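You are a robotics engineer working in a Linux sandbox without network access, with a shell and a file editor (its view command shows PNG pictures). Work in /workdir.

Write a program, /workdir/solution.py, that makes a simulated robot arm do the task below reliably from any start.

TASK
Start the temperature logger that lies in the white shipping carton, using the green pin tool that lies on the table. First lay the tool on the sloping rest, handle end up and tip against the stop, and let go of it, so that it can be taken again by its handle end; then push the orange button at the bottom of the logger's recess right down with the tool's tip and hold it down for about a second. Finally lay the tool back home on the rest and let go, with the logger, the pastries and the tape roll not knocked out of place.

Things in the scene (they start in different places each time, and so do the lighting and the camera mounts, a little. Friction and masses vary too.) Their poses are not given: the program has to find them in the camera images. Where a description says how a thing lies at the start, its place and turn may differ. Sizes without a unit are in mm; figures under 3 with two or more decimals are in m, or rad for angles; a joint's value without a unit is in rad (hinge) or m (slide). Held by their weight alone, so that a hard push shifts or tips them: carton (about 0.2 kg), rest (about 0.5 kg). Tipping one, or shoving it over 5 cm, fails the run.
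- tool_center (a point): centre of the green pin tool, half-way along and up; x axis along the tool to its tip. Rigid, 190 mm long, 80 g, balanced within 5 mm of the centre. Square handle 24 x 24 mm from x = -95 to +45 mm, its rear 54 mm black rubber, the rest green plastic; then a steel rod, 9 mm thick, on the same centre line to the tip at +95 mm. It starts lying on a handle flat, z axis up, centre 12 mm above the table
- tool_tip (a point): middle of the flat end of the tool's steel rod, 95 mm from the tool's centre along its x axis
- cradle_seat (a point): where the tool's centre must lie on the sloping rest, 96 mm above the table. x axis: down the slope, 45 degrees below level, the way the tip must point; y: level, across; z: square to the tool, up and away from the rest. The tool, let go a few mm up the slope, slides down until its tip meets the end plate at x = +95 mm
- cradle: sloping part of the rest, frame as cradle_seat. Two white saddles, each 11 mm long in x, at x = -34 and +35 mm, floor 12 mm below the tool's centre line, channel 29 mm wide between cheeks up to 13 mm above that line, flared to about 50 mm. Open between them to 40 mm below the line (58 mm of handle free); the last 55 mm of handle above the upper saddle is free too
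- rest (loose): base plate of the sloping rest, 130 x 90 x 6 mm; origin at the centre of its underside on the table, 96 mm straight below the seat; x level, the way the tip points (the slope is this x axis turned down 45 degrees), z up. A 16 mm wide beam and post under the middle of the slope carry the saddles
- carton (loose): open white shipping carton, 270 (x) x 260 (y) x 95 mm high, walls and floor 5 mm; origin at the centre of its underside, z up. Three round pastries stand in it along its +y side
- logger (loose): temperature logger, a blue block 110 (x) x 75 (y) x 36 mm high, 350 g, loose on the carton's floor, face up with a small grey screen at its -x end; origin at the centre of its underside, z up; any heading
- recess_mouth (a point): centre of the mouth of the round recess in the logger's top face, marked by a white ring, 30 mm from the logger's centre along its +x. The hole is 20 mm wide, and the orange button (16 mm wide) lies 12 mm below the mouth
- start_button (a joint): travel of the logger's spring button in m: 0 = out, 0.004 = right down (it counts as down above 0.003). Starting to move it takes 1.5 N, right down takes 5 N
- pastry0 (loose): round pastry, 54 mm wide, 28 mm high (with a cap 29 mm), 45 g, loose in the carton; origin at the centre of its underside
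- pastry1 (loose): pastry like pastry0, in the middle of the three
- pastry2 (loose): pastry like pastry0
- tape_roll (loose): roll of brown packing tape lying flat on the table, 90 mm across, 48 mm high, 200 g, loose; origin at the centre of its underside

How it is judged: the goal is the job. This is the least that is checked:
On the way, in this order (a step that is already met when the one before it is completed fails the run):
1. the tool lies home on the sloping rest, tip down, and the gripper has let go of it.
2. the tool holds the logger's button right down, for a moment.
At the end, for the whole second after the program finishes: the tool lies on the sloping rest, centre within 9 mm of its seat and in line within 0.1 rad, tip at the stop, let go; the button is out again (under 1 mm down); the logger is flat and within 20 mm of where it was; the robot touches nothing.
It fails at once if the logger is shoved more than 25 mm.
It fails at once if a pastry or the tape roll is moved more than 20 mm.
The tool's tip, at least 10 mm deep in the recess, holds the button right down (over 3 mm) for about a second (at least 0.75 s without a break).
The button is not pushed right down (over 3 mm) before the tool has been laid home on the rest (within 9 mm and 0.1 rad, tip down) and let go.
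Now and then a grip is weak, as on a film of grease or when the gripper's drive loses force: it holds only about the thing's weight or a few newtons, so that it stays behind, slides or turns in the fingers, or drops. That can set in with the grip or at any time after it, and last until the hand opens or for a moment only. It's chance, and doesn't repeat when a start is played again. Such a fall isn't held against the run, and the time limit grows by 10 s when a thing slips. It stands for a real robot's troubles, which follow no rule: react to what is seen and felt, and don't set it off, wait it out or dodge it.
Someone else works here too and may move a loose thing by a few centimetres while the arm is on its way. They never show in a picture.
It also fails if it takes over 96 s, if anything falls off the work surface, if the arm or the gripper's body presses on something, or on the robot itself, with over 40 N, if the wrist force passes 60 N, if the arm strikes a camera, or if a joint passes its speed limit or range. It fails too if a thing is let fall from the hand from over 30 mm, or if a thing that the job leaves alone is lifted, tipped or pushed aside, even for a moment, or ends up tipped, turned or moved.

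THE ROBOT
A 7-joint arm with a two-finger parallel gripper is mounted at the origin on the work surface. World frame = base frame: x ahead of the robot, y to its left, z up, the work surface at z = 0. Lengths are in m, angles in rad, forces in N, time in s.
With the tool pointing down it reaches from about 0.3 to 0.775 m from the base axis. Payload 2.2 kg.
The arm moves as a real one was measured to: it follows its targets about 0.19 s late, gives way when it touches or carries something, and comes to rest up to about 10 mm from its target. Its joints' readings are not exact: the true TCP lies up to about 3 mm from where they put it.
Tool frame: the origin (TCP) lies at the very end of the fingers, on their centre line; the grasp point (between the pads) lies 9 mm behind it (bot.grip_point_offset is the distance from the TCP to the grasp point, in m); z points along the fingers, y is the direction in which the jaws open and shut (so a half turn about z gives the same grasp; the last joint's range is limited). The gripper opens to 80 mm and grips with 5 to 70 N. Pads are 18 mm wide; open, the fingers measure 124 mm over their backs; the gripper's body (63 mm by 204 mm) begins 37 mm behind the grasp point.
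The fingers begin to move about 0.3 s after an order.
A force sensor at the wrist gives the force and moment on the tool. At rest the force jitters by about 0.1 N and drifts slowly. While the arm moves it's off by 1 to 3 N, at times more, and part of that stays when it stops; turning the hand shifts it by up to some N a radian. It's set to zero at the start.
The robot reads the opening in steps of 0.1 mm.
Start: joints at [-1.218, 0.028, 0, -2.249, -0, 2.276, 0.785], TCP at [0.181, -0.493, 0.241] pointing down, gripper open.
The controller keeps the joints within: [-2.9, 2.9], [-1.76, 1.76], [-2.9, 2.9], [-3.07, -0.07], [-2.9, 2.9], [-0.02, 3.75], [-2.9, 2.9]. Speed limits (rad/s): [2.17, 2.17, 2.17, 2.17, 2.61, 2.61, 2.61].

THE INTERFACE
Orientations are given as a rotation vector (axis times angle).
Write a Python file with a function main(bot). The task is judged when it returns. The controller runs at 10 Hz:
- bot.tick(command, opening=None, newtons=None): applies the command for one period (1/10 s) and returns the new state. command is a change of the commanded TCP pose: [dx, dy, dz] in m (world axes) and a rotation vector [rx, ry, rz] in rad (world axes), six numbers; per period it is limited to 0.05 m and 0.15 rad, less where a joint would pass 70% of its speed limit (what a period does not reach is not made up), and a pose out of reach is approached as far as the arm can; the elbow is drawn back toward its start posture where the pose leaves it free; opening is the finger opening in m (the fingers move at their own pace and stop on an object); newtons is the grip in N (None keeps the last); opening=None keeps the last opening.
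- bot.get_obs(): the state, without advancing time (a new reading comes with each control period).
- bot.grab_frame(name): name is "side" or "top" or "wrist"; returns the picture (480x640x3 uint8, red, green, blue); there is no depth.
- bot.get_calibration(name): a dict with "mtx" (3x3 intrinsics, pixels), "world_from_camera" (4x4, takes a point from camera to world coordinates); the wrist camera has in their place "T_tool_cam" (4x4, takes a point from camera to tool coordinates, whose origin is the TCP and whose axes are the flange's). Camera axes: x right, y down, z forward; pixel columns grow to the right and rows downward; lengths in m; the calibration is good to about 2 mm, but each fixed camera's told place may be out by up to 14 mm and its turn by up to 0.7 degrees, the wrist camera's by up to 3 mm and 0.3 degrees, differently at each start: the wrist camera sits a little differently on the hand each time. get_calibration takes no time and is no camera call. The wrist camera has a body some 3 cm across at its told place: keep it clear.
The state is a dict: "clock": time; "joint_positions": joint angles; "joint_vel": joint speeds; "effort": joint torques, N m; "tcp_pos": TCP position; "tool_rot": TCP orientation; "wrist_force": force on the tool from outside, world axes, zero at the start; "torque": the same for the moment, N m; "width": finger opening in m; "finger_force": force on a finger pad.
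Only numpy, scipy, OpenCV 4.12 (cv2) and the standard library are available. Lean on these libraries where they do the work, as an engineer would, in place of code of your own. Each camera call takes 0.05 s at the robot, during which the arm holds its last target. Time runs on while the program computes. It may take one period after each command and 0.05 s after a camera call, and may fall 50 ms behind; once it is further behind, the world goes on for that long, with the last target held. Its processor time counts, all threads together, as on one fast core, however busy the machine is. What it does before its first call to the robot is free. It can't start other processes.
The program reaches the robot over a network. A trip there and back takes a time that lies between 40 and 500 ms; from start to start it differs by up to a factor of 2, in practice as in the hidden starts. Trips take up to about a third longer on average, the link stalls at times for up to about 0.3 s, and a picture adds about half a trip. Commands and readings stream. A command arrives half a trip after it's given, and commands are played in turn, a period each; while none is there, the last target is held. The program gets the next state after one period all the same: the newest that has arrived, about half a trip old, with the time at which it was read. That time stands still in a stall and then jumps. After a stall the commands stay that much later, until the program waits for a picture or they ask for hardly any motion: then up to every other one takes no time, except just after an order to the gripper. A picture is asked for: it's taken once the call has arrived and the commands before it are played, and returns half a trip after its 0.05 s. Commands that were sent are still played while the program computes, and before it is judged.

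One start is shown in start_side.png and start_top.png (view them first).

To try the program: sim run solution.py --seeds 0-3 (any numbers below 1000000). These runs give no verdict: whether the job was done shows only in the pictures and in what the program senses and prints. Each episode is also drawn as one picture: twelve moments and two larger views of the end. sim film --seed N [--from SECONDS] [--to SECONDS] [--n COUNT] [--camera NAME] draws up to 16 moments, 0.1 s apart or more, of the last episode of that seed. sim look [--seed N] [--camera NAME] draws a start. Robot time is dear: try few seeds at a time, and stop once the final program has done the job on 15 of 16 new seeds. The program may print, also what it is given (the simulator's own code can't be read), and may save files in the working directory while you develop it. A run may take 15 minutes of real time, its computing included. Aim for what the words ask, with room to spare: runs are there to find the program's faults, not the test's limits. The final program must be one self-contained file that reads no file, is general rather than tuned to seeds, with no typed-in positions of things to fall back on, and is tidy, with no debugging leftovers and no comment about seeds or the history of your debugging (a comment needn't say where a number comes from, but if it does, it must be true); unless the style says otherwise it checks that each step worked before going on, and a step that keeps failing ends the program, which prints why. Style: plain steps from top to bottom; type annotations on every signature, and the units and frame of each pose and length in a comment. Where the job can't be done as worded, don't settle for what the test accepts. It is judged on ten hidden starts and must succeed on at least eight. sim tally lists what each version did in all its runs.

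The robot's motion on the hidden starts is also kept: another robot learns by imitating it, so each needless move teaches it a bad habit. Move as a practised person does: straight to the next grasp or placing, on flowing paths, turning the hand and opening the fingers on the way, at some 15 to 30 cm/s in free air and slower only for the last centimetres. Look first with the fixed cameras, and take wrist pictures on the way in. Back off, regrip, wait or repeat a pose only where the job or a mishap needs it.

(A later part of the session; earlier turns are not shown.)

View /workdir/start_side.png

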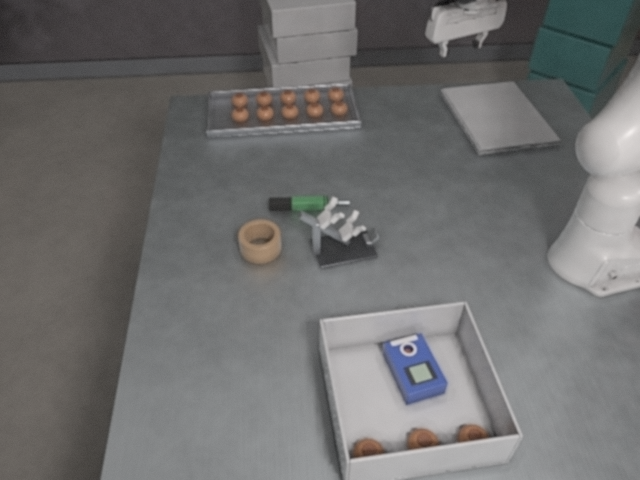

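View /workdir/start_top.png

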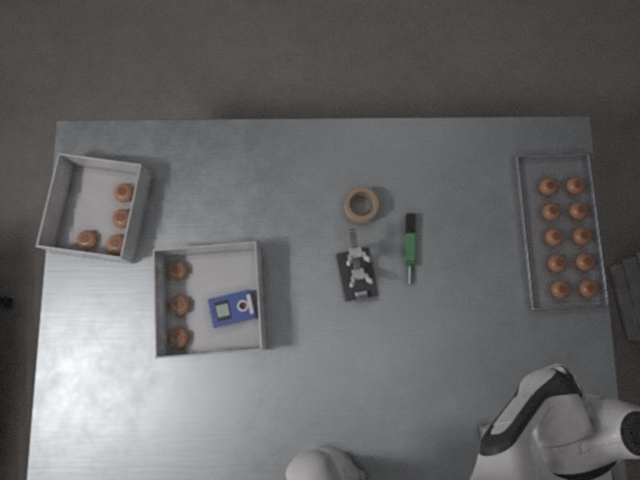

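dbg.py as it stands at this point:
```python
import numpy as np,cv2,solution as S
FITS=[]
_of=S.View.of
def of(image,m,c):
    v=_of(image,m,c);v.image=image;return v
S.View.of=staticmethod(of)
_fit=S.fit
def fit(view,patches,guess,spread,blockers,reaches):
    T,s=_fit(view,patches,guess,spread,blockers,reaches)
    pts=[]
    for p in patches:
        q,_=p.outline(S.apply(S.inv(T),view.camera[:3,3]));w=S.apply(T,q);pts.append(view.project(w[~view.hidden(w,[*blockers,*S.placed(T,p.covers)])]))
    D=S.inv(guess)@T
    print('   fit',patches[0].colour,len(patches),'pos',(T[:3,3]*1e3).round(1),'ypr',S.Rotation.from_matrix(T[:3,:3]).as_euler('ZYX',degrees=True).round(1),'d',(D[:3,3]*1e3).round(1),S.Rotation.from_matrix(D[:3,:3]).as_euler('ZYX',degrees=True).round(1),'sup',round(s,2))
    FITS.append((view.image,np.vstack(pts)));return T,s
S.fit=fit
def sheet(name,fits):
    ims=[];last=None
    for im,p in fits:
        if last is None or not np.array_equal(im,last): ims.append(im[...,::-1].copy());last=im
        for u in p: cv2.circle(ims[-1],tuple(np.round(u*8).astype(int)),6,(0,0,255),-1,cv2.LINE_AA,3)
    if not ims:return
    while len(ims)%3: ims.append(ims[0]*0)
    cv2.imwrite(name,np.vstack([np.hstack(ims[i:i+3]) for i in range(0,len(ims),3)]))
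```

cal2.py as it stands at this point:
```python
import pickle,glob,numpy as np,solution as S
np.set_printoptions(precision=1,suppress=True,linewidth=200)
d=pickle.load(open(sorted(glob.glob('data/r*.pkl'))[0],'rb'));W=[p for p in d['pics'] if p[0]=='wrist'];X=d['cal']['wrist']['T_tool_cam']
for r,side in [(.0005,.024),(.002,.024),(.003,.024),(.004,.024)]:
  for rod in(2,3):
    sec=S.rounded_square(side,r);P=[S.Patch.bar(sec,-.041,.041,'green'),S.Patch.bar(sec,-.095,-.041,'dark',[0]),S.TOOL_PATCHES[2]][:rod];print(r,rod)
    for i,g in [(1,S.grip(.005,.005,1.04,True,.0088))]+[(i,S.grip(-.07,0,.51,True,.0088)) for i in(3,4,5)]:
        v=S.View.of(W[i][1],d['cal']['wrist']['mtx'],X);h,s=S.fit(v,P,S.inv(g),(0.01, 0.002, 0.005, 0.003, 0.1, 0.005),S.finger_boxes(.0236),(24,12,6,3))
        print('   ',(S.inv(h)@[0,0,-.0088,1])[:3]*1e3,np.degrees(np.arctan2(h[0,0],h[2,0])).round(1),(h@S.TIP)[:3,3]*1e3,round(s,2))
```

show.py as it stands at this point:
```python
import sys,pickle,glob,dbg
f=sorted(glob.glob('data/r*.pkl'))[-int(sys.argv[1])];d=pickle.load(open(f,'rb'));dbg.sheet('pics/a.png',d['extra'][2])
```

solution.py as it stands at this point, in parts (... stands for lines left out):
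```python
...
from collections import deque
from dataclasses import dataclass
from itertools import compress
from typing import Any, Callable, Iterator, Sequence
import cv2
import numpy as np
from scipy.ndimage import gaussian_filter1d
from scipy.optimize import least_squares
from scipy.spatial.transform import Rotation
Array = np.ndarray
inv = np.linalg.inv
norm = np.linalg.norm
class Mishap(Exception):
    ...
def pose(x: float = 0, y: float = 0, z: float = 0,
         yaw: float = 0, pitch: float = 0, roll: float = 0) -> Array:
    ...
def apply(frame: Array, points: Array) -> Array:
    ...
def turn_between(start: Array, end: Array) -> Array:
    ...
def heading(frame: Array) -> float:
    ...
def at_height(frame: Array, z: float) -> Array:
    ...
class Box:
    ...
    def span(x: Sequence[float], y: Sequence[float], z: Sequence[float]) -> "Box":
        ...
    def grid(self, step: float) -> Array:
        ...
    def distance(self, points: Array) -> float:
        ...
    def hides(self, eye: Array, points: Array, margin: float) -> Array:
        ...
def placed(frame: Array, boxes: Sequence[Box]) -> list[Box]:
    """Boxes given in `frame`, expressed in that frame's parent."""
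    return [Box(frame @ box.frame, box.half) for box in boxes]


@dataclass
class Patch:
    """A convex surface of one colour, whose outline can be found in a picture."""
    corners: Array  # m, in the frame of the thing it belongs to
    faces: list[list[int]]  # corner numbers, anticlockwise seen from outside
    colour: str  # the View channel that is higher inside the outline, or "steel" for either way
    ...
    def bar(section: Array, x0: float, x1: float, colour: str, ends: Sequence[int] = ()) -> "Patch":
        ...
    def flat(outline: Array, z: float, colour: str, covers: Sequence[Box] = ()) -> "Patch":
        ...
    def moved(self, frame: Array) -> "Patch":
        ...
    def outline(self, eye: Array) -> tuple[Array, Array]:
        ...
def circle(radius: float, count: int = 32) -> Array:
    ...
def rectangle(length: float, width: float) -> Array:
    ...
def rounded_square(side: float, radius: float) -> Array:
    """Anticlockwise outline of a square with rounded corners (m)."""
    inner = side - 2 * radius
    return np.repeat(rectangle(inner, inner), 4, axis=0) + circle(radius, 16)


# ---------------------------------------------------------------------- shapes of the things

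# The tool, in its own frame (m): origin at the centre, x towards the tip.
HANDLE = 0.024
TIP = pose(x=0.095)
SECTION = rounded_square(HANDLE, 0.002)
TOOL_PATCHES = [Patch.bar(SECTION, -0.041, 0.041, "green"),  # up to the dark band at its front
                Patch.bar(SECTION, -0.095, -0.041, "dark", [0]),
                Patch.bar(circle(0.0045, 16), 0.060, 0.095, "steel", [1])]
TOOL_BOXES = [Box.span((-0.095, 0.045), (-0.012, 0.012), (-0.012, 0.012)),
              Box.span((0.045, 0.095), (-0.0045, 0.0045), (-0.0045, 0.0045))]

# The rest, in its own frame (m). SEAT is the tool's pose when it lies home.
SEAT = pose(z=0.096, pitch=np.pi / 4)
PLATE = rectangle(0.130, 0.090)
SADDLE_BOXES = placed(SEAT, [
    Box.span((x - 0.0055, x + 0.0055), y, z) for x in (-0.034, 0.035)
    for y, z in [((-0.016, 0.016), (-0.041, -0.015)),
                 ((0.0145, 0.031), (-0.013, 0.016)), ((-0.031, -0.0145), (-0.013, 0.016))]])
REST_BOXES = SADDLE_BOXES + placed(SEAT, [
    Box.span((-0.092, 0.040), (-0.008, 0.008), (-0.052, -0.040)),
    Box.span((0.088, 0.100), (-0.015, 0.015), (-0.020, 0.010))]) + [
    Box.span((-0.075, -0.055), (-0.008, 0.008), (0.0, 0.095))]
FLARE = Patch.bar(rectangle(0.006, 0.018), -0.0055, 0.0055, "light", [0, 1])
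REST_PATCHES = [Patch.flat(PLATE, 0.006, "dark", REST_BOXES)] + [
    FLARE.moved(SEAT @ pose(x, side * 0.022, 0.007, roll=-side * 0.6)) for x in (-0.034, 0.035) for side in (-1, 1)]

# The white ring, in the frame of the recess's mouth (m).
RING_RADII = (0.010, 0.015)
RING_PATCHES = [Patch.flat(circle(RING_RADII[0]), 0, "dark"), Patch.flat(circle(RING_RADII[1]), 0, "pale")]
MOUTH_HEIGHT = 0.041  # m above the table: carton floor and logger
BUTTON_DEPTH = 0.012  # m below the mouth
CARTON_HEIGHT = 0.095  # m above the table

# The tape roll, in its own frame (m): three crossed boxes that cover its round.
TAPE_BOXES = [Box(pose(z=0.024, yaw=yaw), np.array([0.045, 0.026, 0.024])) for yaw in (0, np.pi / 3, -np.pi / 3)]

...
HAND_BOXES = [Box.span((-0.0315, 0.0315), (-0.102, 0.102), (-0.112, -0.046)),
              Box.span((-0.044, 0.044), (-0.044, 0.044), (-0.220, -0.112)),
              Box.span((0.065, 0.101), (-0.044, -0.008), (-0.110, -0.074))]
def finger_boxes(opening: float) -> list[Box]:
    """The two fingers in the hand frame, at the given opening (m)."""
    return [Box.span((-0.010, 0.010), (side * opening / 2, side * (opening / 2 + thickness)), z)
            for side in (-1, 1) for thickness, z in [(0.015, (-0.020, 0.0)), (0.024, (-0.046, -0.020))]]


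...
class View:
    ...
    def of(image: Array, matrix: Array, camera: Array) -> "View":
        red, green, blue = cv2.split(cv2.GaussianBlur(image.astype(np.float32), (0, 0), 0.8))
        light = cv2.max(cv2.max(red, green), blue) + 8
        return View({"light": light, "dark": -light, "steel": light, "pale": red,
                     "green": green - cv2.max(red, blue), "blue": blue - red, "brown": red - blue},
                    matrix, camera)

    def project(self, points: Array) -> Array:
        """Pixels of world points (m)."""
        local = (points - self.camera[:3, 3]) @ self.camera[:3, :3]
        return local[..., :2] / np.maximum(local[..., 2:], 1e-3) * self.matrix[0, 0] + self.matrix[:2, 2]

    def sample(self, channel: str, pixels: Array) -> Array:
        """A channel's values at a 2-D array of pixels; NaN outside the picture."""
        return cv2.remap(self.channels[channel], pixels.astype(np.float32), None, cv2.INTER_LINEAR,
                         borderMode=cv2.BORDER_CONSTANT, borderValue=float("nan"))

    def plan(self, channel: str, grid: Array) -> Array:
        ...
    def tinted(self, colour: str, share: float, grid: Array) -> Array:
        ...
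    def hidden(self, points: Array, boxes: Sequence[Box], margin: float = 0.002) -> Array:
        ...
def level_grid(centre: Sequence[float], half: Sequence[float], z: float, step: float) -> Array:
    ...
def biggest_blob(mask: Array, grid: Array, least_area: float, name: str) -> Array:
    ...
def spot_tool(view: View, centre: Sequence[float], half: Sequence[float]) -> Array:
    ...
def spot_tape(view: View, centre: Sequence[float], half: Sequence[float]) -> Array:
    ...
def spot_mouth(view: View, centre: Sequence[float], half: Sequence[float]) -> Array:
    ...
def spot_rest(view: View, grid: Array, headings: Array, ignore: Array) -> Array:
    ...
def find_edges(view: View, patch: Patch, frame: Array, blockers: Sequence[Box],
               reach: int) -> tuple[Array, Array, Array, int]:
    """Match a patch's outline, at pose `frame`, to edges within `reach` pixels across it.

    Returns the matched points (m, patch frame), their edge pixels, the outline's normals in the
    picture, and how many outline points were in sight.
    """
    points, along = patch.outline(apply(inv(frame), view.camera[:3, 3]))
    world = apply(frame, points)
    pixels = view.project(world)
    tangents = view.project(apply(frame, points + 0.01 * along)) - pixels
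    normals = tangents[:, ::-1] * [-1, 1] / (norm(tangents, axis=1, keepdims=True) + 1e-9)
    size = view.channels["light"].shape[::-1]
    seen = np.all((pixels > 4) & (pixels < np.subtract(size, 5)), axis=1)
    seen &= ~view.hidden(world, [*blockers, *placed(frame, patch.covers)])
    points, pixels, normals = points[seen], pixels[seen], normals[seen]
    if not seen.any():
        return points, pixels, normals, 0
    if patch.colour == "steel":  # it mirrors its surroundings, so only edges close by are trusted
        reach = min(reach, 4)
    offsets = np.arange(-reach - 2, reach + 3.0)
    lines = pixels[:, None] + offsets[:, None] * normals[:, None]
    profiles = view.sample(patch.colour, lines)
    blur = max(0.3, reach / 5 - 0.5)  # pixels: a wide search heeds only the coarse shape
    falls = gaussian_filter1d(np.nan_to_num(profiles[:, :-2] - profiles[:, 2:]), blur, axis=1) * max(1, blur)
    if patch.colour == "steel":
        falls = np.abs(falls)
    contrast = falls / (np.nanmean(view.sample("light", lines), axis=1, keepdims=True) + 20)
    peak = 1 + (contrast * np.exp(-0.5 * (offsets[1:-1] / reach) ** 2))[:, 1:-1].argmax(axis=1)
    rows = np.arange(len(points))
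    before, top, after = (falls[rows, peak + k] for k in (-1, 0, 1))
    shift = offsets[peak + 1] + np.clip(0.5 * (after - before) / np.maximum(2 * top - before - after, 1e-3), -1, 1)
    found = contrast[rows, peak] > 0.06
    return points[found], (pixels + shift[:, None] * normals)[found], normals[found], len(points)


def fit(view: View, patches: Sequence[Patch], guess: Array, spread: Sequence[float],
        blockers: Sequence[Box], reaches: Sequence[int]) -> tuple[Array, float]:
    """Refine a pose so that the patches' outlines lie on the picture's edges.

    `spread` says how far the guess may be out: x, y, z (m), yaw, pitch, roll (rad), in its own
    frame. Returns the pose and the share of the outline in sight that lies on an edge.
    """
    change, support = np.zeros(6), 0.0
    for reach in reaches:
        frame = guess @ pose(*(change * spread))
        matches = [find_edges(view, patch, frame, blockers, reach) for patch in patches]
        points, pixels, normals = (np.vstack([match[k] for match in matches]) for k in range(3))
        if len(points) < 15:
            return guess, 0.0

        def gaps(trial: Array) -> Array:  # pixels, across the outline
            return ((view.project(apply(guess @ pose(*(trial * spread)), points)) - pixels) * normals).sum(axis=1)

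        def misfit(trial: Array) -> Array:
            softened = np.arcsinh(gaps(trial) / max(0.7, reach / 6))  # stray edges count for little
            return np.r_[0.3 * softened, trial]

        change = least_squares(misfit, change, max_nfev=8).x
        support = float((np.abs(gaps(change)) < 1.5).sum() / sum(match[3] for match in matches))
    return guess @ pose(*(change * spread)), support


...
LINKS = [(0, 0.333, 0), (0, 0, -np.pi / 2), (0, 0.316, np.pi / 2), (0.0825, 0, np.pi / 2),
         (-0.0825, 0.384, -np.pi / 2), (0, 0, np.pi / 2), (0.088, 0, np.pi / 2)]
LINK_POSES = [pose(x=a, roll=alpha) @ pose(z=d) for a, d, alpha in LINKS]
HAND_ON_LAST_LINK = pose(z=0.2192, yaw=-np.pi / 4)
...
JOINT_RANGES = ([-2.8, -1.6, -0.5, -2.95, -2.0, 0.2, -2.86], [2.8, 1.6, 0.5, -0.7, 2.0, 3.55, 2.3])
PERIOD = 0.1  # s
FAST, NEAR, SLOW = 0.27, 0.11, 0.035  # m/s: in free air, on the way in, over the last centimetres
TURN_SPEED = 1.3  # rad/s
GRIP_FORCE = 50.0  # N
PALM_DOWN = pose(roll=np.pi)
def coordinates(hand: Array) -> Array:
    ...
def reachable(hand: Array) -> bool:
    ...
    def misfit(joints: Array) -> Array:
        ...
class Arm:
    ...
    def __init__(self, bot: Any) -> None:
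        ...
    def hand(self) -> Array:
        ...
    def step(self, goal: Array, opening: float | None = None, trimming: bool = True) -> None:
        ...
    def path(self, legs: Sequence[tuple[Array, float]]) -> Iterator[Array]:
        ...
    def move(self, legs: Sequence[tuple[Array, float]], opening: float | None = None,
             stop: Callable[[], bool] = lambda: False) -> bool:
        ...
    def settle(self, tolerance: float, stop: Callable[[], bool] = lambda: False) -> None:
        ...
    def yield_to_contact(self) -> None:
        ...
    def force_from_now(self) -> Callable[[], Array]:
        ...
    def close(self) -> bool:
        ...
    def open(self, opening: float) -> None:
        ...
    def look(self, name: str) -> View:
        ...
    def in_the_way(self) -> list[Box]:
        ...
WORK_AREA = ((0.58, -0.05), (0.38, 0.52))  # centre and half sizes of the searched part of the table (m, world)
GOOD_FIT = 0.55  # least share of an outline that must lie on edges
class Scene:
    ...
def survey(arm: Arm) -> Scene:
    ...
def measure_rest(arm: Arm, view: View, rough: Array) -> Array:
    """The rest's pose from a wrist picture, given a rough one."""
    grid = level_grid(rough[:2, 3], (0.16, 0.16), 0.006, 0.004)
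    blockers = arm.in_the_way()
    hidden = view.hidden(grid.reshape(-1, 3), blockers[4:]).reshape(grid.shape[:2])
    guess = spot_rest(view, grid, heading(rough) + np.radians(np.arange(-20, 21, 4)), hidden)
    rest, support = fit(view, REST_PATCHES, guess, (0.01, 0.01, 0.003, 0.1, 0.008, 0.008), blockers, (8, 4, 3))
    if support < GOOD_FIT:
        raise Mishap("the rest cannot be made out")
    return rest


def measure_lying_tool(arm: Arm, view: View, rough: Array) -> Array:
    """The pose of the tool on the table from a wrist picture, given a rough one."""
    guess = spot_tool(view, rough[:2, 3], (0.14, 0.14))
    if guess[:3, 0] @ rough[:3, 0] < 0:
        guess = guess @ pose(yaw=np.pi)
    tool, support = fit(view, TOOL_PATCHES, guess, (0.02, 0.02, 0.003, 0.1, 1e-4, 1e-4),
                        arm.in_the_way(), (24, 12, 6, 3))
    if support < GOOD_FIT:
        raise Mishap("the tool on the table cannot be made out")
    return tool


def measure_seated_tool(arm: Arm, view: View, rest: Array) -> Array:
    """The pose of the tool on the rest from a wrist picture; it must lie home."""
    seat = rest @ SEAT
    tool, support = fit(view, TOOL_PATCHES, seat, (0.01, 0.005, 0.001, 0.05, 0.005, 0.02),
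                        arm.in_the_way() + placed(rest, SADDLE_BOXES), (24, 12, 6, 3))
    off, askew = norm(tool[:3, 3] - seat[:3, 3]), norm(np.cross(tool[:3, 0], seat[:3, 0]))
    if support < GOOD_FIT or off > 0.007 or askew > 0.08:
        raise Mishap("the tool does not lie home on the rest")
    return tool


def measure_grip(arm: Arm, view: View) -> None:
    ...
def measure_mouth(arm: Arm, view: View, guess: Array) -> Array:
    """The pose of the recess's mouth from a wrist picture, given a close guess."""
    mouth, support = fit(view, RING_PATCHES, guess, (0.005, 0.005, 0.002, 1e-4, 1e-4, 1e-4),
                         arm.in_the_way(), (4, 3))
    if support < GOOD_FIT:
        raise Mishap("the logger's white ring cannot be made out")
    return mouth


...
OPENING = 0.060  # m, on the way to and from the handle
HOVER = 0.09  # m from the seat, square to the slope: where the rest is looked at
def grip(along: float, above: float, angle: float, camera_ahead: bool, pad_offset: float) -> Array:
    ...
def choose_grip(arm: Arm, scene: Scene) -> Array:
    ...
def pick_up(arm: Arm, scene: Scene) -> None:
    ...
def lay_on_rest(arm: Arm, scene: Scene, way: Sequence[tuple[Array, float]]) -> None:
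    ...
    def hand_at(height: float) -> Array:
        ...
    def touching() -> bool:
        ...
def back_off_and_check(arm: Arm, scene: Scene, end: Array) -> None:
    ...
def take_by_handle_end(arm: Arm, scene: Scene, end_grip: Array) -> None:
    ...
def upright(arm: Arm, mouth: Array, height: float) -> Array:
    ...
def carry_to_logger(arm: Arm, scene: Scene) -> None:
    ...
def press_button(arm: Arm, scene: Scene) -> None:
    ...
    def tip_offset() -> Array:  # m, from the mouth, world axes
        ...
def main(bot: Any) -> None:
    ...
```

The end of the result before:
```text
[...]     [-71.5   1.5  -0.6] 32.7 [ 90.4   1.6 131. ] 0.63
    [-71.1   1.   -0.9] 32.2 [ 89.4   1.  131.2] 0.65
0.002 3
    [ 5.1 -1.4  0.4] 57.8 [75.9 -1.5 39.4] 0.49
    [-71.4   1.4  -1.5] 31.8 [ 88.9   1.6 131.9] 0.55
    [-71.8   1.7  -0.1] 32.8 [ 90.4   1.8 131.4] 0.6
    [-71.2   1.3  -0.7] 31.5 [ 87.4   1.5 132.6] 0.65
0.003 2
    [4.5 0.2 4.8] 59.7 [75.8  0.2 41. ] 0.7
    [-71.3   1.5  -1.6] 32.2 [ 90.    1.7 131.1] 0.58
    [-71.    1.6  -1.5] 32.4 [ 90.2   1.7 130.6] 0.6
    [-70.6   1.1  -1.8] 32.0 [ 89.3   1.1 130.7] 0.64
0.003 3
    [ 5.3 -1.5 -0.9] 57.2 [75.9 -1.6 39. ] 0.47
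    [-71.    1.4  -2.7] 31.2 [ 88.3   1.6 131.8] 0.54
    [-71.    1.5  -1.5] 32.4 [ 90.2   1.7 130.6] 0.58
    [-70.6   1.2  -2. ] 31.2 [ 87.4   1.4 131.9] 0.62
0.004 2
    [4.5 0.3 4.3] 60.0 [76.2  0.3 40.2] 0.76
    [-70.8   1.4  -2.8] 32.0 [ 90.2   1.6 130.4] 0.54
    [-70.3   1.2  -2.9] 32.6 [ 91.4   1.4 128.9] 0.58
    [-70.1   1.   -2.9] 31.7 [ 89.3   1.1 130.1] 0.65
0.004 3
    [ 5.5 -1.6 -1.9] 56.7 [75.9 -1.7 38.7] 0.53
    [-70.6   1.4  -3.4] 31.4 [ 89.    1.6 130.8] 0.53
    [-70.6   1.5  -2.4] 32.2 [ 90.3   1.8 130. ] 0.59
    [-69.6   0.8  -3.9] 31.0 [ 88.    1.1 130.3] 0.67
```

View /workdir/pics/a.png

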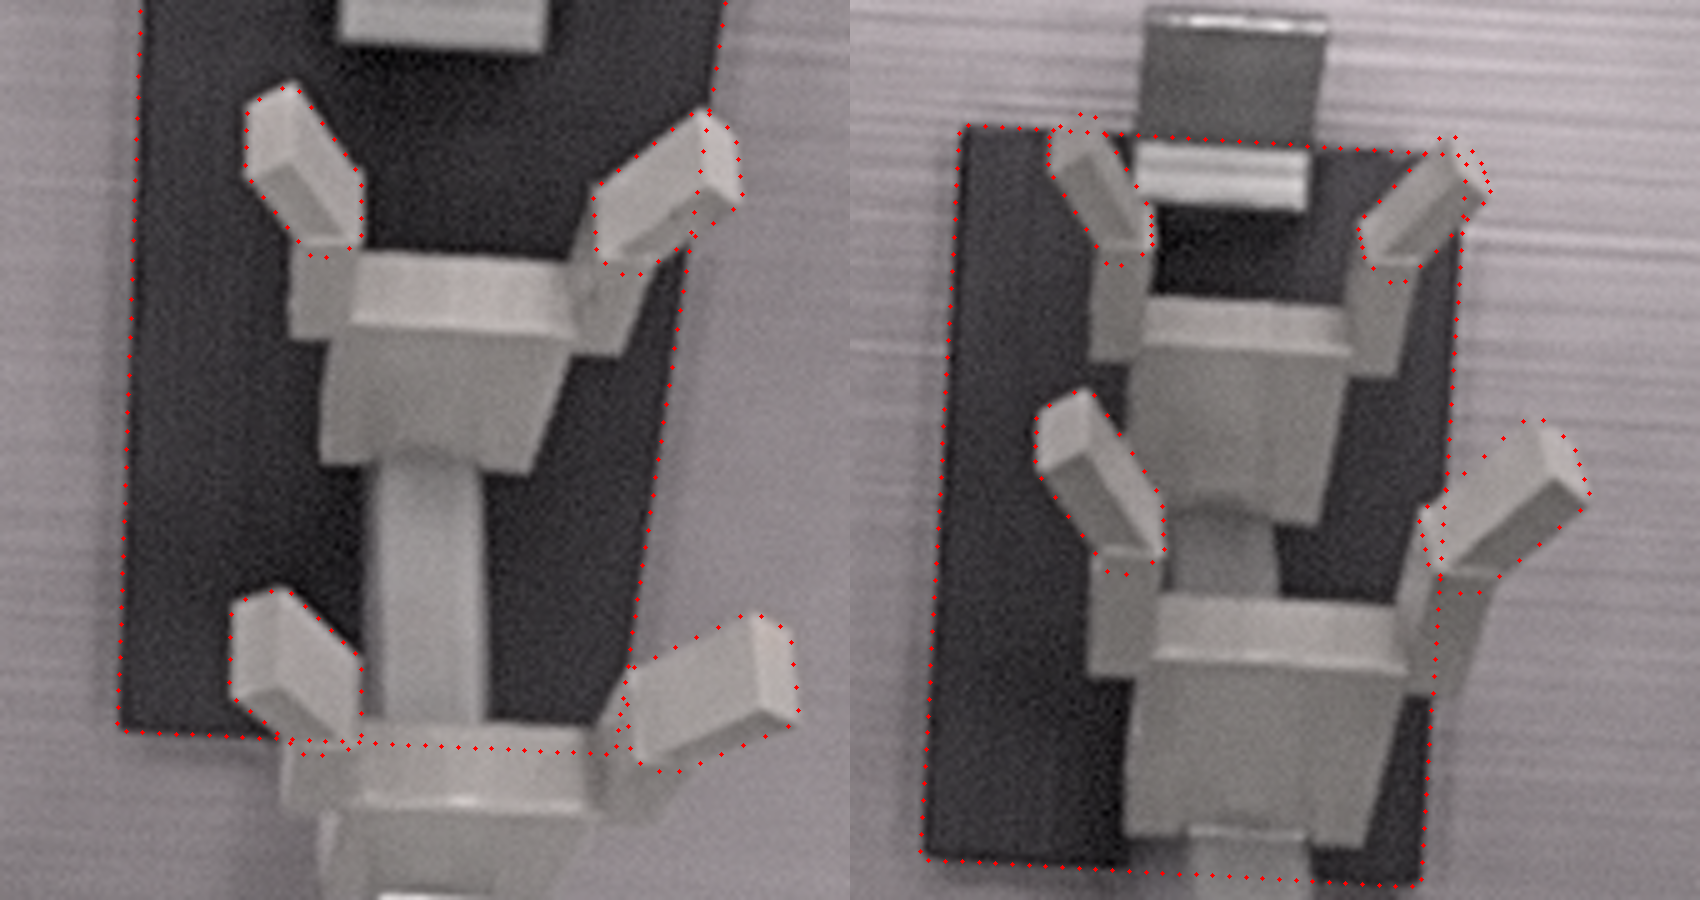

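```bash
cd /workdir; python3 - <<'E'
s=open('solution.py').read()
s=s.replace('rectangle(0.006, 0.018), -0.0055, 0.0055,','rectangle(0.0064, 0.017), -0.0054, 0.0054,').replace("side * 0.022, 0.007,","side * 0.0221, 0.0079,")
s=s.replace('or "steel" for either way','or "rgb" for any change')
a=s.index('TOOL_PATCHES = ');b=s.index('TOOL_BOXES = ')
s=s[:a]+'''RUBBER = Patch.bar(SECTION, -0.095, -0.041, "dark", [0])
TOOL_ROUGH = [RUBBER, Patch.bar(SECTION, -0.041, 0.043, "greenish", [1])]
TOOL_FINE = [RUBBER, Patch.bar(SECTION, -0.040, 0.034, "rgb"), Patch.bar(circle(0.0045, 16), 0.060, 0.095, "rgb", [1]),
             *(Patch.bar(rectangle(0.0244, 0.0244), x - 0.001, x + 0.001, "dark") for x in (0.035, 0.042))]
TOOL_STAGES = [(TOOL_ROUGH, 24), (TOOL_ROUGH, 10), (TOOL_FINE, 5), (TOOL_FINE, 3), (TOOL_FINE, 2)]
'''+s[b:]
a=s.index('        red, green, blue = cv2.split');b=s.index('    def project')
s=s[:a]+'''        rgb = cv2.GaussianBlur(image.astype(np.float32), (0, 0), 0.8)
        red, green, blue = cv2.split(rgb)
        light = cv2.max(cv2.max(red, green), blue) + 8
        greenness = green - cv2.max(red, blue)
        return View({"rgb": rgb, "light": light, "dark": -light, "pale": red, "blue": blue - red, "brown": red - blue,
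                     "green": greenness, "greenish": 3 * np.clip(greenness, 0, 16)}, matrix, camera)

'''+s[b:]
s=s.replace("""    if patch.colour == "steel":  # it mirrors its surroundings, so only edges close by are trusted
        reach = min(reach, 4)
""","")
a=s.index('    blur = max(0.3');b=s.index('    contrast = falls / ')
s=s[:a]+'''    falls = np.nan_to_num(profiles[:, :-2] - profiles[:, 2:])
    if patch.colour == "rgb":
        falls = norm(falls, axis=2) / np.sqrt(3)
    blur = max(0.3, reach / 5 - 0.5)  # pixels: a wide search heeds only the coarse shape
    falls = gaussian_filter1d(falls, blur, axis=1) * max(1, blur)
'''+s[b:]
s=s.replace('borderValue=float("nan"))','borderValue=(np.nan,) * 3)')
s=s.replace('''def fit(view: View, patches: Sequence[Patch], guess: Array, spread: Sequence[float],
        blockers: Sequence[Box], reaches: Sequence[int]) -> tuple[Array, float]:
    """Refine a pose so that the patches' outlines lie on the picture's edges.
''','''def fit(view: View, stages: Sequence[tuple[Sequence[Patch], int]], guess: Array, spread: Sequence[float],
        blockers: Sequence[Box]) -> tuple[Array, float]:
    """Refine a pose so that outlines lie on the picture's edges, in (patches, pixel reach) stages.
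''').replace("    for reach in reaches:","    for patches, reach in stages:")
s=s.replace("fit(view, TOOL_PATCHES","fit(view, TOOL_STAGES").replace(", (24, 12, 6, 3))",")")
s=s.replace("fit(view, REST_PATCHES","fit(view, REST_STAGES").replace(", (8, 4, 3))",")")
s=s.replace("fit(view, RING_PATCHES","fit(view, RING_STAGES").replace(", (4, 3))",")")
s=s.replace("for side in (-1, 1)]\n\n# The white","for side in (-1, 1)]\nREST_STAGES = [(REST_PATCHES[:1], 8), (REST_PATCHES, 5), (REST_PATCHES, 3), (REST_PATCHES, 2)]\n\n# The white")
s=s.replace("MOUTH_HEIGHT = ","RING_STAGES = [(RING_PATCHES, 4), (RING_PATCHES, 3)]\nMOUTH_HEIGHT = ")
s=s.replace("for side in (-1, 1) for thickness, z in [(0.015, (-0.020, 0.0)), (0.024, (-0.046, -0.020))]]","for side in (-1, 1) for thickness, z in [(0.014, (-0.020, -0.001)), (0.024, (-0.046, -0.020))]]").replace("Box.span((-0.010, 0.010), (side","Box.span((-0.009, 0.009), (side")
open('solution.py','w').write(s)
s=open('dbg.py').read()
s=s.replace("def fit(view,patches,guess,spread,blockers,reaches):\n    T,s=_fit(view,patches,guess,spread,blockers,reaches)","def fit(view,stages,guess,spread,blockers):\n    T,s=_fit(view,stages,guess,spread,blockers);patches=stages[-1][0]").replace("patches[0].colour,len(patches)","'tool' if patches[0] is S.RUBBER else 'ring' if len(patches)==2 else 'rest'")
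open('dbg.py','w').write(s)
E
cat > cal2.py <<'E'
import pickle,glob,numpy as np,solution as S,cv2
from scipy.optimize import least_squares
np.set_printoptions(precision=2,suppress=True,linewidth=200)
d=pickle.load(open(sorted(glob.glob('data/r*.pkl'))[0],'rb'));W=[p for p in d['pics'] if p[0]=='wrist'];X=d['cal']['wrist']['T_tool_cam'];K=d['cal']['wrist']['mtx']
def H(o):
    T=S.pose(*o['tcp_pos']);T[:3,:3]=S.Rotation.from_rotvec(o['tool_rot']).as_matrix();return T
def patches(g):
    sec=S.rounded_square(.024,g[0]);sb=S.rounded_square(g[1],g[2])
    return [S.Patch.bar(sb,-.095,g[3],'dark',[0]),S.Patch.bar(sec,-.039,.033,'rgb'),S.Patch.bar(S.circle(.0045,16),.06,.095,'rgb',[1])]+[S.Patch.bar(S.rectangle(g[4],g[4]),x-g[7]/2,x+g[7]/2,'dark') for x in g[5:7]]
g=np.array([.002,.024,.002,-.041,.0244,.035,.042,.002]);V=[];T=[];B=[]
for i,t in [(1,S.inv(S.grip(.005,.005,1.04,True,.0088)))]+[(i,S.inv(S.grip(-.07,0,.51,True,.0088))) for i in(3,4,5)]+[(0,S.inv(H(W[0][3]))@S.pose(.49,-.245,.012,3.217)),(2,S.inv(H(W[2][3]))@S.pose(.496,-.0546,.094,3.127,.785)),(6,S.inv(H(W[6][3]))@S.pose(.505,-.057,.095,3.16,.785))]:
    v=S.View.of(W[i][1],K,X);v.im=W[i][1];b=S.finger_boxes(W[i][3]['width']);h,s=S.fit(v,S.TOOL_STAGES,t,(0.01, 0.002, 0.005, 0.003, 0.1, 0.005),b);V.append(v);T.append(h);B.append(b)
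    print('   ',(S.inv(h)@[0,0,-.0088,1])[:3]*1e3,np.degrees(np.arctan2(h[0,0],h[2,0])).round(1),(h@S.TIP)[:3,3]*1e3,round(s,2))
for reach in (3,3,2,2):
    P=patches(g);M=[]
    for v,t,b in zip(V,T,B):
        m=[]
        for k,p in enumerate(P):
            q,u,n,_=S.find_edges(v,p,t,b,reach)
            w=np.zeros((len(q),len(p.corners)));E=sorted({e for f in p.faces for e in zip(f,f[1:]+f[:1])})
            A=p.corners[[e[0] for e in E]];D=p.corners[[e[1] for e in E]]-A
            for j,x in enumerate(q):
                a=np.clip(((x-A)*D).sum(1)/(D*D).sum(1),0,1);e=np.linalg.norm(A+a[:,None]*D-x,axis=1).argmin();w[j,E[e][0]]=1-a[e];w[j,E[e][1]]=a[e]
            m.append((k,w,u,n))
        M.append(m)
    def res(x):
        P=patches(x[:8]);r=[(x[:8]-[.002,.024,.002,-.041,.0244,.035,.042,.002])/.002]
        for i,(v,t,m) in enumerate(zip(V,T,M)):
            c=x[8+6*i:14+6*i];t=t@S.pose(*c)
            r+=[((v.project(S.apply(t,w@P[k].corners))-u)*n).sum(1) for k,w,u,n in m]+[c[5:]/.001]
        return np.concatenate(r)
    r=least_squares(res,np.r_[g,np.zeros(6*len(V))],loss='cauchy',f_scale=.7,x_scale=1e-3,max_nfev=20);g=r.x[:8];T=[t@S.pose(*r.x[8+6*i:14+6*i]) for i,t in enumerate(T)]
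    print(g*1e3,np.median(abs(r.fun)))
for h in T:print('   ',(S.inv(h)@[0,0,-.0088,1])[:3]*1e3,np.degrees(np.arctan2(h[0,0],h[2,0])).round(1),(h@S.TIP)[:3,3]*1e3)
ims=[]
for i,(x,y) in [(0,(345,100)),(2,(345,75)),(3,(345,75))]:
    im=cv2.resize(V[i].im[y:y+300,x:x+130,::-1],None,fx=4,fy=4,interpolation=cv2.INTER_CUBIC)
    for p in patches(g):
        for u in V[i].project(S.apply(T[i],p.outline(S.apply(S.inv(T[i]),V[i].camera[:3,3]))[0])): cv2.circle(im,tuple(np.round((u-[x,y]+.5)*4-.5).astype(int)),2,(0,0,255),-1)
    ims.append(im)
cv2.imwrite('pics/a.png',np.hstack(ims))
E
python3 cal2.py
```

View /workdir/pics/a.png

```text
    [ 5.2  -0.43  2.91] 56.5 [73.31 -0.51 43.14] 0.45
    [-72.83   1.93   0.82] 32.6 [ 89.77   2.4  133.  ] 0.71
    [-70.57   1.15  -1.35] 32.4 [ 89.85   1.54 130.27] 0.65
    [-70.87   0.72  -1.6 ] 31.8 [ 88.72   0.78 131.35] 0.77
    [-44.08  -3.    98.5 ] 58.8 [ 68.09  -3.23 147.43] 0.83
    [-64.94  -3.4   49.23] 36.9 [ 56.63  -6.92 148.56] 0.67
    [-68.73   0.69  74.97] 33.0 [ 26.26   1.62 169.34] 0.75
[  4.37  22.83   2.02 -39.63  23.76  34.56  41.41   3.03] 0.4413950269845576
[  3.92  22.84   1.38 -39.28  23.71  34.51  41.33   3.05] 0.4482571240965175
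[  4.    22.78   1.28 -38.97  23.63  34.49  41.3    3.03] 0.4059366158183075
[  3.97  22.75   1.18 -38.82  23.68  34.47  41.29   3.02] 0.39554782695728996
    [ 3.65 -0.52  0.69] 59.9 [78.64 -2.37 37.62]
    [-66.45  -0.95  -8.39] 30.3 [ 88.69   2.07 126.36]
    [-65.74  -0.79  -7.65] 31.1 [ 89.61   1.74 124.85]
    [-67.79  -0.49  -6.55] 30.7 [ 88.66   0.43 127.88]
    [-46.59  -3.92  90.45] 56.6 [ 68.57  -3.79 144.59]
    [-61.86  -3.15  48.12] 38.7 [ 60.43  -8.37 143.54]
    [-65.17   0.36  71.02] 33.7 [ 29.9    0.16 163.84]
```

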